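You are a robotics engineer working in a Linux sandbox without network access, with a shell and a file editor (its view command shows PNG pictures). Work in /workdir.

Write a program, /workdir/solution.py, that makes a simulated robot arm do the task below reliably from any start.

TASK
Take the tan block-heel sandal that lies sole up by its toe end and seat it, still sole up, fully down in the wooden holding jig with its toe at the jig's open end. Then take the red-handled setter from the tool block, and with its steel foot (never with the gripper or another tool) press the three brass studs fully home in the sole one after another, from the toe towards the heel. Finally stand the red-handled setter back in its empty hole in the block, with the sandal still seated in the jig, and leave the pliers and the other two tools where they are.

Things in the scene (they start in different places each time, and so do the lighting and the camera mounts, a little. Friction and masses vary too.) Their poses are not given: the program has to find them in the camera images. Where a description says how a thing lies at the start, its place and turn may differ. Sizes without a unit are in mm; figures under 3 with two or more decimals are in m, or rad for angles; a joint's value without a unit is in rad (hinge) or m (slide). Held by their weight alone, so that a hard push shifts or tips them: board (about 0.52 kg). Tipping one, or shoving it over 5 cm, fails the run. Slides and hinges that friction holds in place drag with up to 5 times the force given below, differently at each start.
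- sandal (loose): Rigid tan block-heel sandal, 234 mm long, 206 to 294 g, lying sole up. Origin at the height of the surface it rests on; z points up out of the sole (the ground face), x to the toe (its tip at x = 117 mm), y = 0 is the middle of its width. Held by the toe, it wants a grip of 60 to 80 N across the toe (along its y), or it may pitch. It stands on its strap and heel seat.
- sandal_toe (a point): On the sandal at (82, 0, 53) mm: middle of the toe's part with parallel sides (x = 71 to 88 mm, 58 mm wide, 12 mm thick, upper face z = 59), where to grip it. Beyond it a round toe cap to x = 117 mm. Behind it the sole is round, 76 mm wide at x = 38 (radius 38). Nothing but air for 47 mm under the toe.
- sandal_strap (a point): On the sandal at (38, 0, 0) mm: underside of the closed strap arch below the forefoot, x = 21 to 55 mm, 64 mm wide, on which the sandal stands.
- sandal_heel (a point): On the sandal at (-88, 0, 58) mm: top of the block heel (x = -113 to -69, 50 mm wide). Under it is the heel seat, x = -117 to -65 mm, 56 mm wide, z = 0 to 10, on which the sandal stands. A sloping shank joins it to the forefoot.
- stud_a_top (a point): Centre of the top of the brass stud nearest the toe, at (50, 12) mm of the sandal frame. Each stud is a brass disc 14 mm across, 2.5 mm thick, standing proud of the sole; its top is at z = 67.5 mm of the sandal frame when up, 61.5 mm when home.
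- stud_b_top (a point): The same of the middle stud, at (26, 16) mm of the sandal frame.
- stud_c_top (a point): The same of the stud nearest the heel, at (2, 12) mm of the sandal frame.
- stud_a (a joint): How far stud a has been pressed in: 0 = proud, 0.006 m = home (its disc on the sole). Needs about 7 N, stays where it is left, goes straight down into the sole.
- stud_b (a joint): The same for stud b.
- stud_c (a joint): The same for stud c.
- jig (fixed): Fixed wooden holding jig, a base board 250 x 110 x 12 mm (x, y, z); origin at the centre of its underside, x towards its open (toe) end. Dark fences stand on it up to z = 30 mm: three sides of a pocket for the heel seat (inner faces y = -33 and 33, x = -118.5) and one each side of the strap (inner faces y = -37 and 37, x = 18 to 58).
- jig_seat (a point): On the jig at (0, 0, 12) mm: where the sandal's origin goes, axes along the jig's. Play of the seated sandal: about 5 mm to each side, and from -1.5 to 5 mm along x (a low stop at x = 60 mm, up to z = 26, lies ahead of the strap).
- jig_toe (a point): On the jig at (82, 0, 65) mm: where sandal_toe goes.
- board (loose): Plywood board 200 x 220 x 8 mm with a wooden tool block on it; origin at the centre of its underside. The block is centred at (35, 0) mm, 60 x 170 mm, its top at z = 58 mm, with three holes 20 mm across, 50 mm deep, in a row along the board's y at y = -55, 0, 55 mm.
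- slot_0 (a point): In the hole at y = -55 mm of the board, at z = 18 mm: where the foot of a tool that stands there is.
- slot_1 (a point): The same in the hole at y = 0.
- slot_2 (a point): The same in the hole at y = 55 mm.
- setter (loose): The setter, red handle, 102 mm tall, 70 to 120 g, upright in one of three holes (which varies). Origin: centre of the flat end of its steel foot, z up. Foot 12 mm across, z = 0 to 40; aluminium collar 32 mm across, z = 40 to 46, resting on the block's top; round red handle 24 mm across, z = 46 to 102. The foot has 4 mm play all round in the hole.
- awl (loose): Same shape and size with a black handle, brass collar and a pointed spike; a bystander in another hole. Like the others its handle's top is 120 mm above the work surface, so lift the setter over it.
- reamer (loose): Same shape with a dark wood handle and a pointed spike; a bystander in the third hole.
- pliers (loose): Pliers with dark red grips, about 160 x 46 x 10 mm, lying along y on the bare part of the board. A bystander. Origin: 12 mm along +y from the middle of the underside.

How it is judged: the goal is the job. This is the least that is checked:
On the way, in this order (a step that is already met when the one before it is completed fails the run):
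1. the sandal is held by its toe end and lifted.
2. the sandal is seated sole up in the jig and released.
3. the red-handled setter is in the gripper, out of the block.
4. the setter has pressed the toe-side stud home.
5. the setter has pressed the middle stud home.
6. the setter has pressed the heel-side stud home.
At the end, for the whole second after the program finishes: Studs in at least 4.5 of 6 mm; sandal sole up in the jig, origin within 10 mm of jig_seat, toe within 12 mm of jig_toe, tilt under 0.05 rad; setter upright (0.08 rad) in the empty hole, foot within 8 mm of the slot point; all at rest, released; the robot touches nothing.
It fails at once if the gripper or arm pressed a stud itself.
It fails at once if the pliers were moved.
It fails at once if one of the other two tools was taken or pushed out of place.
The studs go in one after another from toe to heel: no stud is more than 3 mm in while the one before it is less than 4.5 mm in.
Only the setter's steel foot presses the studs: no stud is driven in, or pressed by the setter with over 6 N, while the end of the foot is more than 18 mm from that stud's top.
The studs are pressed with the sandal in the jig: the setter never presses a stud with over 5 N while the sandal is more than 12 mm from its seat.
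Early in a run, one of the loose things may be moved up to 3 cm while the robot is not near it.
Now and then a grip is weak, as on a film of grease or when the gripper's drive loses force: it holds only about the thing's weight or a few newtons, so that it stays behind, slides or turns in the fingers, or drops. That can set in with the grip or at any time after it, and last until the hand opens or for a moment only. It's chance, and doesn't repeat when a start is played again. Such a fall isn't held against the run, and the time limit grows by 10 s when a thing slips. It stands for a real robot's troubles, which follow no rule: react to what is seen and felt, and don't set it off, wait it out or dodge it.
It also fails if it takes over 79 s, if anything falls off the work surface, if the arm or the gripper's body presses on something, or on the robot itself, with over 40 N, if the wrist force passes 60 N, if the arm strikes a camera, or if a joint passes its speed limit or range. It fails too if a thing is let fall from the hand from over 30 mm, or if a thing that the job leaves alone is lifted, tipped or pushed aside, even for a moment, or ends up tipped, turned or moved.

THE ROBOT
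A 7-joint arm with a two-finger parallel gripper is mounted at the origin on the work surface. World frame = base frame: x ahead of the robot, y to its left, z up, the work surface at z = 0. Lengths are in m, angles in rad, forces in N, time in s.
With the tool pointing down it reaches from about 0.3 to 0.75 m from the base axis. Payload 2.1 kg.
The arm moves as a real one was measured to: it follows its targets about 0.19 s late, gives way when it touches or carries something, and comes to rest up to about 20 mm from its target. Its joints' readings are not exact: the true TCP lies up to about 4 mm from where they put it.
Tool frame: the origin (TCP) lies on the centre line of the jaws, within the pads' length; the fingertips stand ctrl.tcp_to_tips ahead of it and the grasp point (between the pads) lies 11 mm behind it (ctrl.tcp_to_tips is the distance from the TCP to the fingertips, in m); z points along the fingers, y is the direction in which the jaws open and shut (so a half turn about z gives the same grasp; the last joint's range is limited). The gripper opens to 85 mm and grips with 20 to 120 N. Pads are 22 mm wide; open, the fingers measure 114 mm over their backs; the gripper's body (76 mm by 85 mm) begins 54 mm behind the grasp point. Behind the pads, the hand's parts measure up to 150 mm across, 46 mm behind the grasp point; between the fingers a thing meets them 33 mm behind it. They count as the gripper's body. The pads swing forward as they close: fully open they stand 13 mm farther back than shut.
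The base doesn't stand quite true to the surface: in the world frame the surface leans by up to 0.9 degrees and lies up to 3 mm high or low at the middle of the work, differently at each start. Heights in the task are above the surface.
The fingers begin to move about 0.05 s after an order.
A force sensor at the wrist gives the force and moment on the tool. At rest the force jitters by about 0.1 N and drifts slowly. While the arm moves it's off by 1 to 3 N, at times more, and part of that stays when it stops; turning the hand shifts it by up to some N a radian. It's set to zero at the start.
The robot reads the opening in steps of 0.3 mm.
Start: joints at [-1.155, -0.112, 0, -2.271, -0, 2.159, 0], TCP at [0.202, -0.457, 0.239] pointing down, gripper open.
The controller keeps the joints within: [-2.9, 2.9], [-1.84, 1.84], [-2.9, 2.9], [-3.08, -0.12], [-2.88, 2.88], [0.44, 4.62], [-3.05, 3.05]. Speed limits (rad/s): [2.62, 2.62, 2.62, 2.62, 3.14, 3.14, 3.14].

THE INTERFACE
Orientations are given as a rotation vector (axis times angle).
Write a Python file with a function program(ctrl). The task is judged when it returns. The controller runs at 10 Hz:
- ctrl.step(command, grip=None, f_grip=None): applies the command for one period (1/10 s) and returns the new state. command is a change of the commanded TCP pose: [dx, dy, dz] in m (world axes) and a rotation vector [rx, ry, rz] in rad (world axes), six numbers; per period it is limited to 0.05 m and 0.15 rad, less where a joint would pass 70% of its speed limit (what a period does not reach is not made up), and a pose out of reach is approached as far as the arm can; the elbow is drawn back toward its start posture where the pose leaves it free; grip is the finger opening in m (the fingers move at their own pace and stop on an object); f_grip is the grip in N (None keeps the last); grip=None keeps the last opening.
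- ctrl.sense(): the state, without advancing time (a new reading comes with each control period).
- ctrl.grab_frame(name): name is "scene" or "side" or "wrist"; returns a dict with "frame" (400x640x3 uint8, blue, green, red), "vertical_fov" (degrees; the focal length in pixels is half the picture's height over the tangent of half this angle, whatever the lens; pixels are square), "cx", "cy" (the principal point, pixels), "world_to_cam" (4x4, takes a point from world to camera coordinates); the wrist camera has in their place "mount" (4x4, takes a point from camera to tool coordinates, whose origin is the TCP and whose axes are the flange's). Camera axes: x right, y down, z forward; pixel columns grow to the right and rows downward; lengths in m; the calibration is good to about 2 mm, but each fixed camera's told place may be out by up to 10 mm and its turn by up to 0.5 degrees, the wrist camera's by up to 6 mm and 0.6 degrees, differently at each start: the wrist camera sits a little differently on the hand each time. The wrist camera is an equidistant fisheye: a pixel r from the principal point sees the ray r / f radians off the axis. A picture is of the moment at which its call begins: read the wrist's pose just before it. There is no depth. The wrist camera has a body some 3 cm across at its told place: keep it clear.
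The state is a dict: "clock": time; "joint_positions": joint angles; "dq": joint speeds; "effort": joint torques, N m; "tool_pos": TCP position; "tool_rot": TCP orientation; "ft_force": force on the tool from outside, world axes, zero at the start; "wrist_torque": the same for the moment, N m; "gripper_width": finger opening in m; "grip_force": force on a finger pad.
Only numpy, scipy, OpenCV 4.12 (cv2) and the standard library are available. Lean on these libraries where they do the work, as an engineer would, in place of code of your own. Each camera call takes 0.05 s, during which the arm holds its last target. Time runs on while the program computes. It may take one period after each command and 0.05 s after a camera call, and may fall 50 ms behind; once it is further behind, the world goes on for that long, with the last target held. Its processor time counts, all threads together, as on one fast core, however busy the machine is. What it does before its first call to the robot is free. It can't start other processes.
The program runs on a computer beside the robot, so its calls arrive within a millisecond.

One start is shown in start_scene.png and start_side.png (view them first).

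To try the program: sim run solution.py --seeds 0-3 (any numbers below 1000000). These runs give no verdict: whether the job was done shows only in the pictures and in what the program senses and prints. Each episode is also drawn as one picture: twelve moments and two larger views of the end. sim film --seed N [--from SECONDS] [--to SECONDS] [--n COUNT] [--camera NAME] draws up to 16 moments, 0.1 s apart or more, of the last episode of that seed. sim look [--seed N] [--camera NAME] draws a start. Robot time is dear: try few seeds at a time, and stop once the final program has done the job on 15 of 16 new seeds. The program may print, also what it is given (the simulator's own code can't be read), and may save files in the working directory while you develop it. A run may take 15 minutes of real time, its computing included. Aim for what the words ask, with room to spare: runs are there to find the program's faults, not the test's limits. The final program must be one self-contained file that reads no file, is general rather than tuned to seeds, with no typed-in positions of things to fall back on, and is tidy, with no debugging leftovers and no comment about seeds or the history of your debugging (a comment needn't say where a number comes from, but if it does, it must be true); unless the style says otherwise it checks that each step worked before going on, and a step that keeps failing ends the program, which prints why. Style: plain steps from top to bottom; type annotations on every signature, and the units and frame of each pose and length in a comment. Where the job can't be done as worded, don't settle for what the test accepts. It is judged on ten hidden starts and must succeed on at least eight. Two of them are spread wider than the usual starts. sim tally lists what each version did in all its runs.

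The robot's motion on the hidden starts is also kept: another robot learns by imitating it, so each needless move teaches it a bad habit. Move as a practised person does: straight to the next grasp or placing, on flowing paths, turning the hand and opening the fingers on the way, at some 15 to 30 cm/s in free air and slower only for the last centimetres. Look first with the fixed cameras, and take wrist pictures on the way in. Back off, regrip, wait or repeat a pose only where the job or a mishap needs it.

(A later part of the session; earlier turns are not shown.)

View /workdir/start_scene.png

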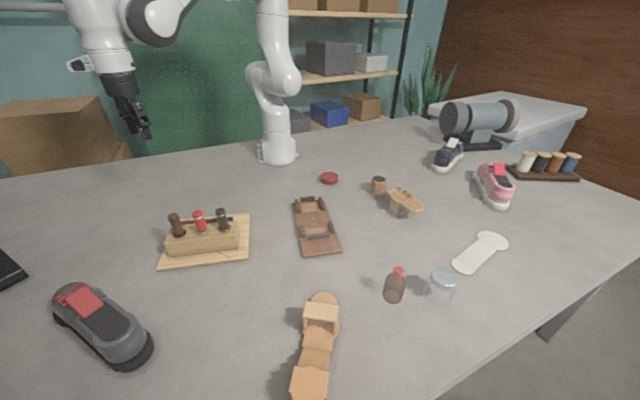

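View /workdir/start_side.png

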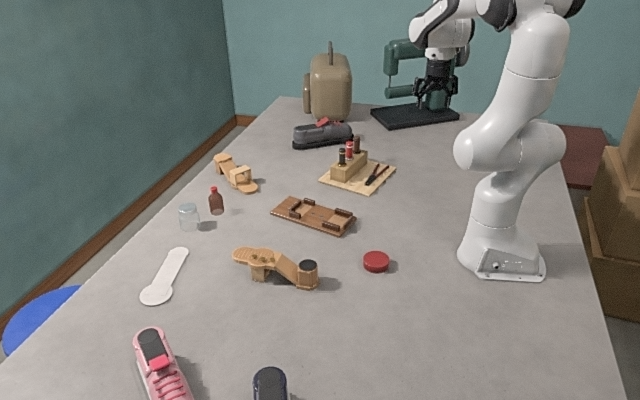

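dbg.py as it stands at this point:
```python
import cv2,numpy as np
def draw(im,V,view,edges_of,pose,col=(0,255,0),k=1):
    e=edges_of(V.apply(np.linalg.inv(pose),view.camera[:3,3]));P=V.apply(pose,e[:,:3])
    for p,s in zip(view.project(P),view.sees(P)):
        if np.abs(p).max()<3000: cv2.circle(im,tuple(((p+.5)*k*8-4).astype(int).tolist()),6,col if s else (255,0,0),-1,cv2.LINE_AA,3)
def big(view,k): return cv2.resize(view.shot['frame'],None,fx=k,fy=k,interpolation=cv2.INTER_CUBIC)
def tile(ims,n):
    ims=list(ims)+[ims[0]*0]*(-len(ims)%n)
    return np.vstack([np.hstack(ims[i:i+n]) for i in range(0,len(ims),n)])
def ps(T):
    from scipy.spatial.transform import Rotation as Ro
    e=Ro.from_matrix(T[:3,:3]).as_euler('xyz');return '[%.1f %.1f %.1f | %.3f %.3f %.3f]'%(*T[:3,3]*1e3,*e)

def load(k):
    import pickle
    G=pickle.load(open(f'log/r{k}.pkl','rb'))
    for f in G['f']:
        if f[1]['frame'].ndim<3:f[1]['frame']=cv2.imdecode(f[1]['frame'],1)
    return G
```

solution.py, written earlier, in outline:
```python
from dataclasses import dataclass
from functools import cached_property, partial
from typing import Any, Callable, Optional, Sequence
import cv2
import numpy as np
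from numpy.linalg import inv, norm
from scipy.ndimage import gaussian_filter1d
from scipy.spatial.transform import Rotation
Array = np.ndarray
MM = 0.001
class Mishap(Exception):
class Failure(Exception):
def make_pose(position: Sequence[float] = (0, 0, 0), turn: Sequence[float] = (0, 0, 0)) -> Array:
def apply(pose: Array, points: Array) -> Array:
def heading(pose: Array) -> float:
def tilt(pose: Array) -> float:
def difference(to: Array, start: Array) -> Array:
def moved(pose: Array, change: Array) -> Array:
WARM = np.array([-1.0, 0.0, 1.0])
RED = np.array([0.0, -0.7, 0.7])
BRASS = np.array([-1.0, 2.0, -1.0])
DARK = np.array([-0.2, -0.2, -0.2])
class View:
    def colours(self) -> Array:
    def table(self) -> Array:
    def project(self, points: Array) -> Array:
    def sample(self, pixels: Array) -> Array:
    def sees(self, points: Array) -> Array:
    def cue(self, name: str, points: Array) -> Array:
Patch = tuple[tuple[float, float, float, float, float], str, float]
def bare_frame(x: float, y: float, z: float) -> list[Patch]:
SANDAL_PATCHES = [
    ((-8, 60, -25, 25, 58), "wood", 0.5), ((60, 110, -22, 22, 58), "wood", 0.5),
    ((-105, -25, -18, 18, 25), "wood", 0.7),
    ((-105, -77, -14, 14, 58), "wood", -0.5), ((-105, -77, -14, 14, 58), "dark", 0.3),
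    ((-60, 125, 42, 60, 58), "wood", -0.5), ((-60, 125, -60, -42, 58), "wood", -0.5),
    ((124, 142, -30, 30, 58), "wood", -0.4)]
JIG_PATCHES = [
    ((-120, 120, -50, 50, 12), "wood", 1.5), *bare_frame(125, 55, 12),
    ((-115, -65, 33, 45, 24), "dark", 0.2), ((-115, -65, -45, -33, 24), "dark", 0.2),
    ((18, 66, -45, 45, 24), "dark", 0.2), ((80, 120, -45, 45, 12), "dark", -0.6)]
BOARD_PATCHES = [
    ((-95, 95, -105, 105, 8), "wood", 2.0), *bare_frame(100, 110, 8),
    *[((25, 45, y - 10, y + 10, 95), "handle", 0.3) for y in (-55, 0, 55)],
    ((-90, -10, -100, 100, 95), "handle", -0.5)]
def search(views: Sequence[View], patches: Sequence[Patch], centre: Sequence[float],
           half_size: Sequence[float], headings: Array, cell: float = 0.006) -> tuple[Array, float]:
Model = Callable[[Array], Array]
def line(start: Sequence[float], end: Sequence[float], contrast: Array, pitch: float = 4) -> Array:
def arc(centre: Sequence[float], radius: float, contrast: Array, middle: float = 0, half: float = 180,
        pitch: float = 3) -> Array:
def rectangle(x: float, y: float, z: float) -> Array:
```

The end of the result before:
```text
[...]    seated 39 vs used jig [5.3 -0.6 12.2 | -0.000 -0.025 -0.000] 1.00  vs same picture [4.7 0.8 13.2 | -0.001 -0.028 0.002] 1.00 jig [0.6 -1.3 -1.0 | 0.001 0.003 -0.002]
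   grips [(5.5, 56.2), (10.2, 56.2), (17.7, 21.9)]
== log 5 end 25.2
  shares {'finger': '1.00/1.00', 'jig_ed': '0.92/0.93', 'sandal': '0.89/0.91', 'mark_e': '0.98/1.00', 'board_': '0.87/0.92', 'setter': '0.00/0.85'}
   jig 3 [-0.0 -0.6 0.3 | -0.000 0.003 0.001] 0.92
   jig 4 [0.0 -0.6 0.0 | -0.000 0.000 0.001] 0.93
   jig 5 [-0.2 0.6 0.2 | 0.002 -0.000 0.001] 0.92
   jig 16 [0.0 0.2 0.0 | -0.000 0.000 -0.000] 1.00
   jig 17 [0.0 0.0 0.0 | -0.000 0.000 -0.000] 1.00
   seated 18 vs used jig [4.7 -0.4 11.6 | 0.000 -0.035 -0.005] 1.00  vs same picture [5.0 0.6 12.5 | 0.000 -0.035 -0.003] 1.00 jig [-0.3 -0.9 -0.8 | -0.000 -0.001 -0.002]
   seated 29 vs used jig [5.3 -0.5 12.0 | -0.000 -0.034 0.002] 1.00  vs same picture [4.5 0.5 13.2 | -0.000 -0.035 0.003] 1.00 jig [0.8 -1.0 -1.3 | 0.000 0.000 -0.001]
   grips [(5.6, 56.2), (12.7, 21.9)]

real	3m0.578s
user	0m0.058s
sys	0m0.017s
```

```bash
cd /workdir; cat > m.py <<'E'
from solution import *
from dbg import *
for k in(2,3,4,5):
    G=load(k);F=G['fit'];J=[(i,p) for i,n,g,p,sh,e in F if n=='jig_edges'];jig=J[-1][1]
    for i,n,g,p,sh,e in F:
        v=View(*G['f'][i][1:])
        if n=='mark_edges' and i>J[-1][0]:
            j,s2=fit_edges(v,partial(jig_edges,sandal=SEAT),jig,(5,5,5,10,10,20));r=inv(j)@p
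            s0=j@make_pose((r[0,3]-.002,r[1,3],.012),(0,0,heading(r)))
            s,_=fit_edges(v,lambda e:np.vstack(STUD_RIMS),s0,(3,3,.01,.01,.01,.01));tag='jig'
        elif n=='sandal_edges' and sh>.9 and v.tool[2,3]>.11:
            j=np.eye(4);s,_=fit_edges(v,lambda e:np.vstack([outline(SOLE_RIM,12,e)]+STUD_RIMS),p,(3,3,3,2,2,10));tag='tab'
        else:continue
        o=[]
        for R in(22,23,24):
            h,sh=fit_edges(v,lambda e:arc((0,0,0),R,DARK-WARM/2,pitch=1),s@make_pose((-.091,0,.058)),(5,5,10,.1,.1,.1));o.append((inv(s)@h)[:3,3].round(4)*1e3)
        print(k,i,tag,'eye',(apply(inv(s),v.camera[:3,3])*1e3).round(),ps(inv(j)@s)[:20],*o,'%.2f'%sh)
E
python3 m.py; python3 show.py 4 f 4 10; python3 show.py 4 s 5.2 8
```

```text
2 6 tab eye [ -54. -103.  316.] [523.7 219.1 -6.7 |  [-88.8  -2.7  67. ] [-90.3   1.7  55.9] [-91.8   6.2  44.8] 1.00
2 7 tab eye [-24. -27. 310.] [523.4 219.0 -5.3 |  [-87.3  -0.8  67. ] [-90.1   0.4  56.1] [-92.9   1.6  45.3] 1.00
2 8 tab eye [  4.   7. 260.] [522.7 220.0 -5.2 |  [-91.   0.  58.] [-91.   0.  58.] [-91.   0.  58.] 0.00
2 17 jig eye [ 11.  -1. 293.] [3.7 -1.1 12.0 | 0.0 [-89.4  -0.1  57.7] [-90.5  -0.   57.5] [-91.7   0.   57.3] 1.00
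2 28 jig eye [ 63.  21. 339.] [3.3 -1.1 12.0 | -0. [-84.    0.9  70.2] [-90.2  -0.   58.7] [-96.5  -0.9  47.3] 1.00
2 29 jig eye [ 37.  79. 325.] [3.8 -1.5 12.0 | 0.0 [-85.5   3.5  67.8] [-90.8   0.3  56.7] [-96.   -2.9  45.7] 1.00
3 6 tab eye [-51. -40. 319.] [567.5 189.6 -3.3 |  [-88.7  -1.5  68.4] [-90.4   0.2  57.2] [-92.1   1.9  46. ] 1.00
3 7 tab eye [-29.   7. 286.] [566.6 189.8 -3.0 |  [-87.4   0.   69.2] [-90.   -0.3  59.5] [-92.6  -0.6  49.8] 1.00
3 15 jig eye [  6.  -0. 298.] [3.0 -2.2 12.0 | 0.0 [-88.1  -0.2  63.3] [-89.7  -0.2  61.4] [-91.8  -0.1  58.2] 1.00
3 25 jig eye [ 59.   3. 350.] [2.8 -2.2 12.0 | 0.0 [-85.1   0.1  68.1] [-91.2  -0.1  56.2] [-97.4  -0.2  44.4] 0.98
3 26 jig eye [ 38.  72. 343.] [3.0 -2.6 12.0 | 0.0 [-85.8   3.3  68.4] [-91.2   0.3  56.5] [-96.6  -2.7  44.6] 1.00
3 27 jig eye [ 38.  84. 325.] [4.1 -2.6 12.0 | 0.0 [-84.9   4.5  70.3] [-90.2   1.   59.3] [-95.5  -2.4  48.3] 1.00
4 8 tab eye [-22. -83. 317.] [561.5 307.2 0.2 | 0 [-86.5  -2.8  67.6] [-89.3   0.7  56.6] [-92.2   4.2  45.7] 1.00
4 9 tab eye [ 26. -27. 299.] [534.3 319.2 0.7 | - [-91.   0.  58.] [-91.   0.  58.] [-91.   0.  58.] 0.00
4 10 tab eye [ 32.  -3. 251.] [533.8 319.6 0.0 | - [-91.  -0.  58.] [-91.  -0.  58.] [-91.  -0.  58.] 0.00
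4 14 tab eye [ 11.   7. 328.] [538.3 316.5 -2.0 |  [-87.4   0.   65.7] [-91.1  -0.2  56.9] [-94.5  -0.4  48.8] 1.00
4 14 tab eye [ 11.   7. 328.] [538.2 316.5 -2.0 |  [-87.5   0.   65.7] [-91.1  -0.2  56.9] [-94.5  -0.4  48.8] 1.00
4 14 tab eye [ 11.   7. 328.] [538.2 316.5 -1.9 |  [-87.4  -0.   65.6] [-91.1  -0.2  56.8] [-94.5  -0.4  48.7] 1.00
4 14 tab eye [ 11.   7. 328.] [538.3 316.5 -2.0 |  [-87.5   0.   65.7] [-91.1  -0.2  57. ] [-94.5  -0.4  48.8] 1.00
4 14 tab eye [ 11.   7. 328.] [538.3 316.4 -2.0 |  [-87.5  -0.   65.7] [-91.1  -0.2  56.9] [-94.5  -0.4  48.8] 1.00
4 14 tab eye [ 11.   7. 328.] [538.2 316.4 -2.0 |  [-87.5   0.   65.7] [-91.1  -0.2  56.9] [-94.5  -0.4  48.8] 1.00
4 14 tab eye [ 11.   7. 328.] [538.2 316.4 -1.9 |  [-87.5  -0.   65.6] [-91.1  -0.2  56.8] [-94.5  -0.4  48.7] 1.00
4 14 tab eye [ 11.   7. 328.] [538.3 316.4 -2.0 |  [-87.5   0.   65.7] [-91.1  -0.2  56.9] [-94.5  -0.4  48.8] 1.00
4 15 tab eye [ 11.   7. 328.] [538.1 316.5 -1.6 |  [-87.4  -0.   65.4] [-91.1  -0.2  56.4] [-94.6  -0.4  47.9] 1.00
4 16 tab eye [  9.   5. 317.] [538.0 316.6 -1.9 |  [-89.1   0.   60.1] [-90.8   0.   58. ] [-92.6  -0.   55.6] 1.00
4 17 tab eye [  7.   5. 267.] [537.3 317.4 -1.4 |  [-91.   0.  58.] [-91.   0.  58.] [-91.   0.  58.] 0.00
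4 28 jig eye [  7.  -1. 296.] [3.0 1.4 12.0 | -0.0 [-89.5  -0.3  58. ] [-90.6  -0.2  57.8] [-91.8  -0.2  57.4] 1.00
4 39 jig eye [ 46.  50. 341.] [2.5 0.7 12.0 | 0.00 [-85.5   2.2  67.8] [-91.2   0.1  56. ] [-96.8  -1.9  44.4] 1.00
5 6 tab eye [ -44. -156.  312.] [434.1 396.1 0.8 | 0 [-87.6  -5.2  67.8] [-89.5   1.2  57.4] [-91.4   7.7  46.9] 1.00
5 7 tab eye [-28. -75. 316.] [434.7 396.8 -0.4 |  [-87.5  -2.4  68.6] [-90.2   0.8  57.6] [-92.8   4.   46.6] 1.00
5 8 tab eye [ -3. -10. 296.] [434.3 396.0 -1.9 |  [-87.2  -0.5  65.7] [-90.7  -0.1  56.7] [-94.1   0.3  47.9] 1.00
5 9 tab eye [  2.  12. 246.] [433.5 395.7 -2.0 |  [-91.   0.  58.] [-91.   0.  58.] [-91.   0.  58.] 0.00
5 18 jig eye [  2.  -1. 292.] [2.9 0.6 12.0 | 0.00 [-87.1  -0.2  64.7] [-89.7  -0.1  59.7] [-92.3  -0.1  54.4] 1.00
5 29 jig eye [ 46.  55. 338.] [2.1 0.3 12.0 | 0.00 [-85.3   2.4  67.3] [-90.9   0.1  55.7] [-96.5  -2.2  44. ] 1.00
10  4.33 sandal_e [533.8 319.7 0.1 | -0.001 -0.007 -0.011] 0.99 hand [-106.9 -9.6 114.9 | -0.000 -0.002 -0.006]
11  4.68 sandal_e [533.7 320.0 -0.1 | -0.001 -0.013 -0.010] 1.00 hand [-89.0 -5.7 72.4 | 0.011 0.002 -0.001]
12  5.53 sandal_e [534.2 320.2 0.1 | 0.001 -0.015 -0.016] 0.91 hand [-79.5 0.2 44.9 | 0.003 0.003 -0.000]
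13  5.98 sandal_e [534.5 321.4 0.2 | 0.011 -0.016 -0.011] 0.92 hand [-79.7 0.2 60.2 | 0.003 0.007 0.000]
14  8.13 sandal_e [538.3 316.4 -2.3 | -0.015 -0.029 0.058] 1.00 hand [-77.0 3.7 192.4 | -0.010 0.026 -0.070]
14  8.13 sandal_e [538.3 316.4 -2.2 | -0.015 -0.028 0.058] 1.00 hand [-77.0 3.7 192.3 | -0.010 0.026 -0.070]
14  8.13 sandal_e [538.3 316.4 -2.2 | -0.015 -0.028 0.058] 1.00 hand [-77.0 3.7 192.3 | -0.010 0.025 -0.070]
14  8.13 sandal_e [538.3 316.4 -2.2 | -0.015 -0.029 0.058] 1.00 hand [-77.0 3.7 192.3 | -0.010 0.026 -0.070]
14  8.13 sandal_e [511.4 -5.0 -18.6 | 0.368 0.031 -0.503] 0.27 hand [-100.3 325.3 210.3 | 0.371 -0.036 0.491]
14  8.13 sandal_e [522.7 3.2 -8.1 | 0.381 0.015 -0.478] 0.26 hand [-89.1 317.0 199.7 | 0.384 -0.020 0.466]
14  8.13 sandal_e [514.1 10.8 -5.4 | 0.394 0.131 -0.626] 0.26 hand [-97.8 309.5 196.9 | 0.396 -0.136 0.615]
14  8.13 sandal_e [525.3 9.3 -2.6 | 0.384 0.001 -0.459] 0.24 hand [-86.5 310.9 194.2 | 0.388 -0.006 0.448]
14  8.13 sandal_e [538.3 316.4 -2.3 | -0.016 -0.029 0.059] 1.00 hand [-77.0 3.7 192.4 | -0.011 0.026 -0.070]
14  8.13 sandal_e [538.3 316.4 -2.2 | -0.016 -0.028 0.058] 1.00 hand [-77.0 3.7 192.3 | -0.011 0.026 -0.070]
14  8.13 sandal_e [538.3 316.3 -2.2 | -0.016 -0.028 0.058] 1.00 hand [-77.0 3.7 192.3 | -0.011 0.025 -0.070]
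14  8.13 sandal_e [538.3 316.4 -2.2 | -0.016 -0.029 0.059] 1.00 hand [-77.0 3.7 192.3 | -0.011 0.026 -0.070]
15  8.28 sandal_e [538.3 316.4 -2.1 | -0.015 -0.029 0.059] 1.00 hand [-76.4 4.8 192.4 | -0.013 0.027 -0.069]
16  8.63 sandal_e [538.1 316.7 -2.2 | -0.015 -0.028 0.059] 0.99 hand [-82.3 0.4 180.4 | -0.007 0.005 -0.008]
17  8.98 sandal_e [537.3 317.4 -1.5 | -0.013 -0.026 0.060] 1.00 hand [-82.6 -3.3 131.1 | 0.004 -0.002 0.002]
18  9.33 sandal_e [536.6 318.0 -0.8 | -0.011 -0.022 0.061] 0.99 hand [-81.7 -2.4 79.7 | 0.004 -0.004 0.002]
19  9.48 sandal_e [536.3 318.3 -0.5 | -0.009 -0.020 0.062] 0.98 hand [-82.1 -1.5 64.6 | 0.006 -0.007 0.003]
 5.23    613.5  318.3   46.8 |e   0  -1   1  -0   0  -7 |F  -0.2  -1.0   0.2 |M -0.02  0.08  0.04 |85.0 0
 5.33    613.5  317.4   46.0 |e   0  -2   0  -3   0  -2 |F   0.0  -1.0  -0.5 |M -0.05  0.06  0.03 |79.5 0
 5.43    612.8  317.8   45.2 |e  -0  -1  -1  -4   2  -3 |F  -0.2  -1.1  -0.5 |M -0.05  0.06  0.03 |65.9 0
 5.53    613.1  319.2   45.9 |e  -0  -0  -0  -1   1  -6 |F  -0.4  -1.4  -0.4 |M -0.20  0.15  0.11 |56.2 83
 5.68    613.2  319.2   45.6 |e   0  -0  -0   1   2  -4 |F  -0.4  -1.4   0.9 |M -0.16  0.10 -0.03 |56.2 83
 5.78    613.2  319.5   46.1 |e   0   0  -1   3   3  -2 |F  -0.8  -1.2  -1.1 |M -0.05  0.20  0.02 |57.6 19
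 5.88    613.2  320.6   50.1 |e   0   1  -4   8   4  -1 |F  -0.7  -1.2  -1.3 |M -0.10  0.09  0.07 |57.9 7
 5.98    613.6  320.3   61.0 |e   0   1  -5   9   4  -1 |F  -0.8  -1.4  -0.2 |M -0.06  0.09  0.06 |57.9 4
 6.13 Y  615.0  319.9   82.1 |e   2   1   1   7  -2  -3 |F  -0.2  -0.8   0.6 |M -0.05  0.10  0.05 |41.6 0
 6.23 Y  615.7  320.0   90.4 |e   3   1   1   4  -9  -2 |F  -0.5  -0.9   0.9 |M -0.05  0.04  0.03 |25.5 0
 6.33 Y  615.1  319.9   91.3 |e   2   1   0  -3 -11   0 |F  -0.6  -0.7   0.0 |M -0.02  0.11  0.04 |9.4 0
 6.43 Y  613.3  319.7   88.4 |e   0   0   0  -6  -6  -1 |F  -0.6  -0.4  -0.1 |M  0.00  0.12  0.04 |0.0 0
 6.53 Y  612.3  319.7   83.7 |e  -1   0   1  -4  -0  -3 |F  -0.2  -0.7  -0.6 |M -0.00  0.11  0.04 |0.0 0
 6.63 Y  613.3  318.8   77.5 |e   0  -0   1  -2  -1  -1 |F   0.1  -0.8   0.2 |M -0.04  0.06  0.04 |0.0 0
 6.73 Y  614.9  317.7   70.6 |e   2  -2   2  -4  -5  -1 |F   1.7  -3.1   9.6 |M -0.72 -0.59  0.05 |0.0 5
 6.83    617.4  317.3   69.8 |e   4  -2  -1  -5 -13  -1 |F   0.6  -3.4   8.1 |M -0.70 -0.19  0.04 |5.8 4
 6.93    616.1  317.0   70.9 |e   3  -2   0  -4  -8  -1 |F  -0.9  -3.2   3.7 |M -0.70  0.27  0.05 |20.8 2
 7.03    613.3  318.6   72.5 |e   0  -1   2   3   4  -1 |F   0.0  -1.4  -0.0 |M -0.06  0.09  0.05 |35.7 0
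 7.13    612.3  320.5   72.7 |e  -1   1   2   7   5  -1 |F  -0.8  -1.3  -0.4 |M -0.07  0.10  0.04 |50.7 0
 7.23    612.0  320.6   74.8 |e  -1   1   0   3   4   1 |F  -0.4  -0.9  -0.9 |M -0.02  0.08  0.03 |65.4 0
 7.33    611.4  319.9   82.9 |e  -2   1  -2  -2   4   1 |F  -1.1  -0.6  -0.8 |M -0.03  0.09  0.03 |78.9 0
 7.43    611.4  320.6   99.0 |e  -2   1  -2   2   6  -1 |F  -0.3  -1.2  -0.4 |M -0.02  0.09  0.03 |85.0 0
 7.53    612.4  320.8  121.1 |e  -1   2  -1   6   6   1 |F  -0.6  -0.9   0.3 |M -0.01  0.06  0.03 |85.0 0
 7.63    613.0  320.0  144.4 |e  -0   1  -1   5   4   2 |F  -0.5  -1.3   0.3 |M -0.05  0.06  0.03 |85.0 0
 7.73    613.0  319.7  164.2 |e  -1  -0  -1   4   1   0 |F   0.0  -0.6   0.3 |M -0.05  0.08  0.05 |85.0 0
 7.83    613.1  320.3  178.2 |e  -1   0  -2   4  -1  -1 |F  -0.8  -1.0   0.4 |M -0.04  0.07  0.03 |85.0 0
 7.93    613.8  320.4  186.1 |e  -1  -0  -1   1  -2  -1 |F   0.1  -1.0   0.4 |M -0.03  0.07  0.04 |85.0 0
```

```bash
cd /workdir; cat > m.py <<'E'
from solution import *
import solution as V
from dbg import *
GS=[load(k) for k in(2,3,4,5)]
for r in(6.8,7,7.2,7.4):
  V.STUD_RIMS=[arc(stud, r, BRASS, pitch=2) for stud in STUDS];V.HEEL_CAP=arc((-90.6,0,57.5),23,DARK-WARM/2);A=[];B=[]
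  for G in GS:
    F=G['fit'];J=[(i,p) for i,n,g,p,sh,e in F if n=='jig_edges'];jig=J[-1][1]
    for i,n,g,p,sh,e in F:
        v=View(*G['f'][i][1:])
        if n=='mark_edges' and i>J[-1][0]:
            j,s2=fit_edges(v,partial(jig_edges,sandal=SEAT),jig,(5,5,5,10,10,20));s,sh=fit_edges(v,mark_edges,j@SEAT,(4,4,6,10,40,30));A.append([*difference(inv(j)@s,np.eye(4))*1e3,sh*100])
        if n=='sandal_edges' and sh>.8 and abs((inv(v.tool)@p)[2,3]-.045)<.003:
            s,sh=fit_edges(v,sandal_edges,p,(4,4,6,10,40,30));B.append([*difference(inv(v.tool)@s@DOWN,np.eye(4))*1e3,sh*100])
  print(r,np.mean(A,0).round(1),np.std(A,0).round(1),'\n    hand',np.mean(B,0).round(1),np.std(B,0).round(1))
E
python3 m.py; python3 show.py 2 f 4 9
```

```text
6.8 [ 3.2 -1.  12.1  0.4 -3.2 -0.4 99.2] [ 0.8  1.3  1.1  0.6 11.7  2.6  0.7] 
    hand [-79.4  -0.3  46.4   1.4  14.3   6.2  87.8] [ 0.8  0.2  1.   5.3 11.   3.2  3.6]
7 [ 2.6 -1.1 11.1  0.5  4.5 -0.7 97.3] [ 0.9  1.4  1.3  0.6 12.3  2.2  2.6] 
    hand [-79.4  -0.3  46.6   1.2  16.4   5.9  85.1] [ 0.8  0.2  1.   4.6 10.9  3.3  2.6]
7.2 [ 2.  -1.1 10.   0.5 13.9 -1.2 93. ] [ 0.9  1.4  1.3  0.8 10.   1.8  4.9] 
    hand [-79.2  -0.3  46.9   2.3  19.2   4.9  78.4] [ 0.8  0.2  1.   3.8 10.5  3.6  1.6]
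7.4 [ 1.4 -1.2  9.1  0.5 21.4 -1.6 84.8] [0.9 1.4 1.4 0.8 8.8 1.9 8.3] 
    hand [-79.2  -0.4  47.    5.3  21.4   4.2  72.5] [ 0.9  0.2  1.   3.9 10.3  3.8  1.3]
9  4.10 sandal_e [522.6 220.8 -5.6 | -0.002 -0.033 -0.112] 0.99 hand [-81.9 0.7 79.6 | 0.003 0.019 -0.001]
10  5.05 sandal_e [523.2 220.1 -5.6 | -0.007 -0.039 -0.124] 0.92 hand [-81.3 -0.7 45.1 | -0.001 0.001 0.011]
11  5.50 sandal_e [524.2 221.6 5.0 | 0.002 -0.061 -0.123] 0.86 hand [-79.6 -0.5 47.8 | -0.002 0.031 0.010]
12  5.85 sandal_e [519.8 215.1 37.1 | -0.000 -0.059 -0.134] 0.83 hand [-79.7 -0.5 47.7 | -0.004 0.028 0.011]
13  6.20 sandal_e [500.9 163.3 40.4 | -0.002 -0.033 -0.215] 0.86 hand [-79.5 -0.5 48.0 | -0.004 0.032 0.011]
14  6.55 mark_edg [474.9 84.3 47.3 | -0.002 -0.018 -0.335] 1.00 hand [-80.2 -0.4 45.4 | -0.004 0.029 0.010]
15  6.90 mark_edg [458.5 34.6 46.3 | -0.004 -0.006 -0.413] 0.95 hand [-80.5 -0.4 45.4 | -0.004 0.024 0.010]
15  6.90 jig_edge [456.5 26.6 -8.3 | -0.004 -0.013 -0.422] 0.00 hand [-78.3 7.8 100.1 | -0.004 0.031 0.018]
16  7.05 mark_edg [457.3 28.2 44.9 | -0.004 -0.007 -0.422] 0.98 hand [-80.5 -0.4 45.4 | -0.004 0.025 0.010]
16  7.05 jig_edge [456.5 26.6 -8.3 | -0.004 -0.013 -0.422] 0.00 hand [-79.7 1.4 98.7 | -0.004 0.032 0.009]
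```

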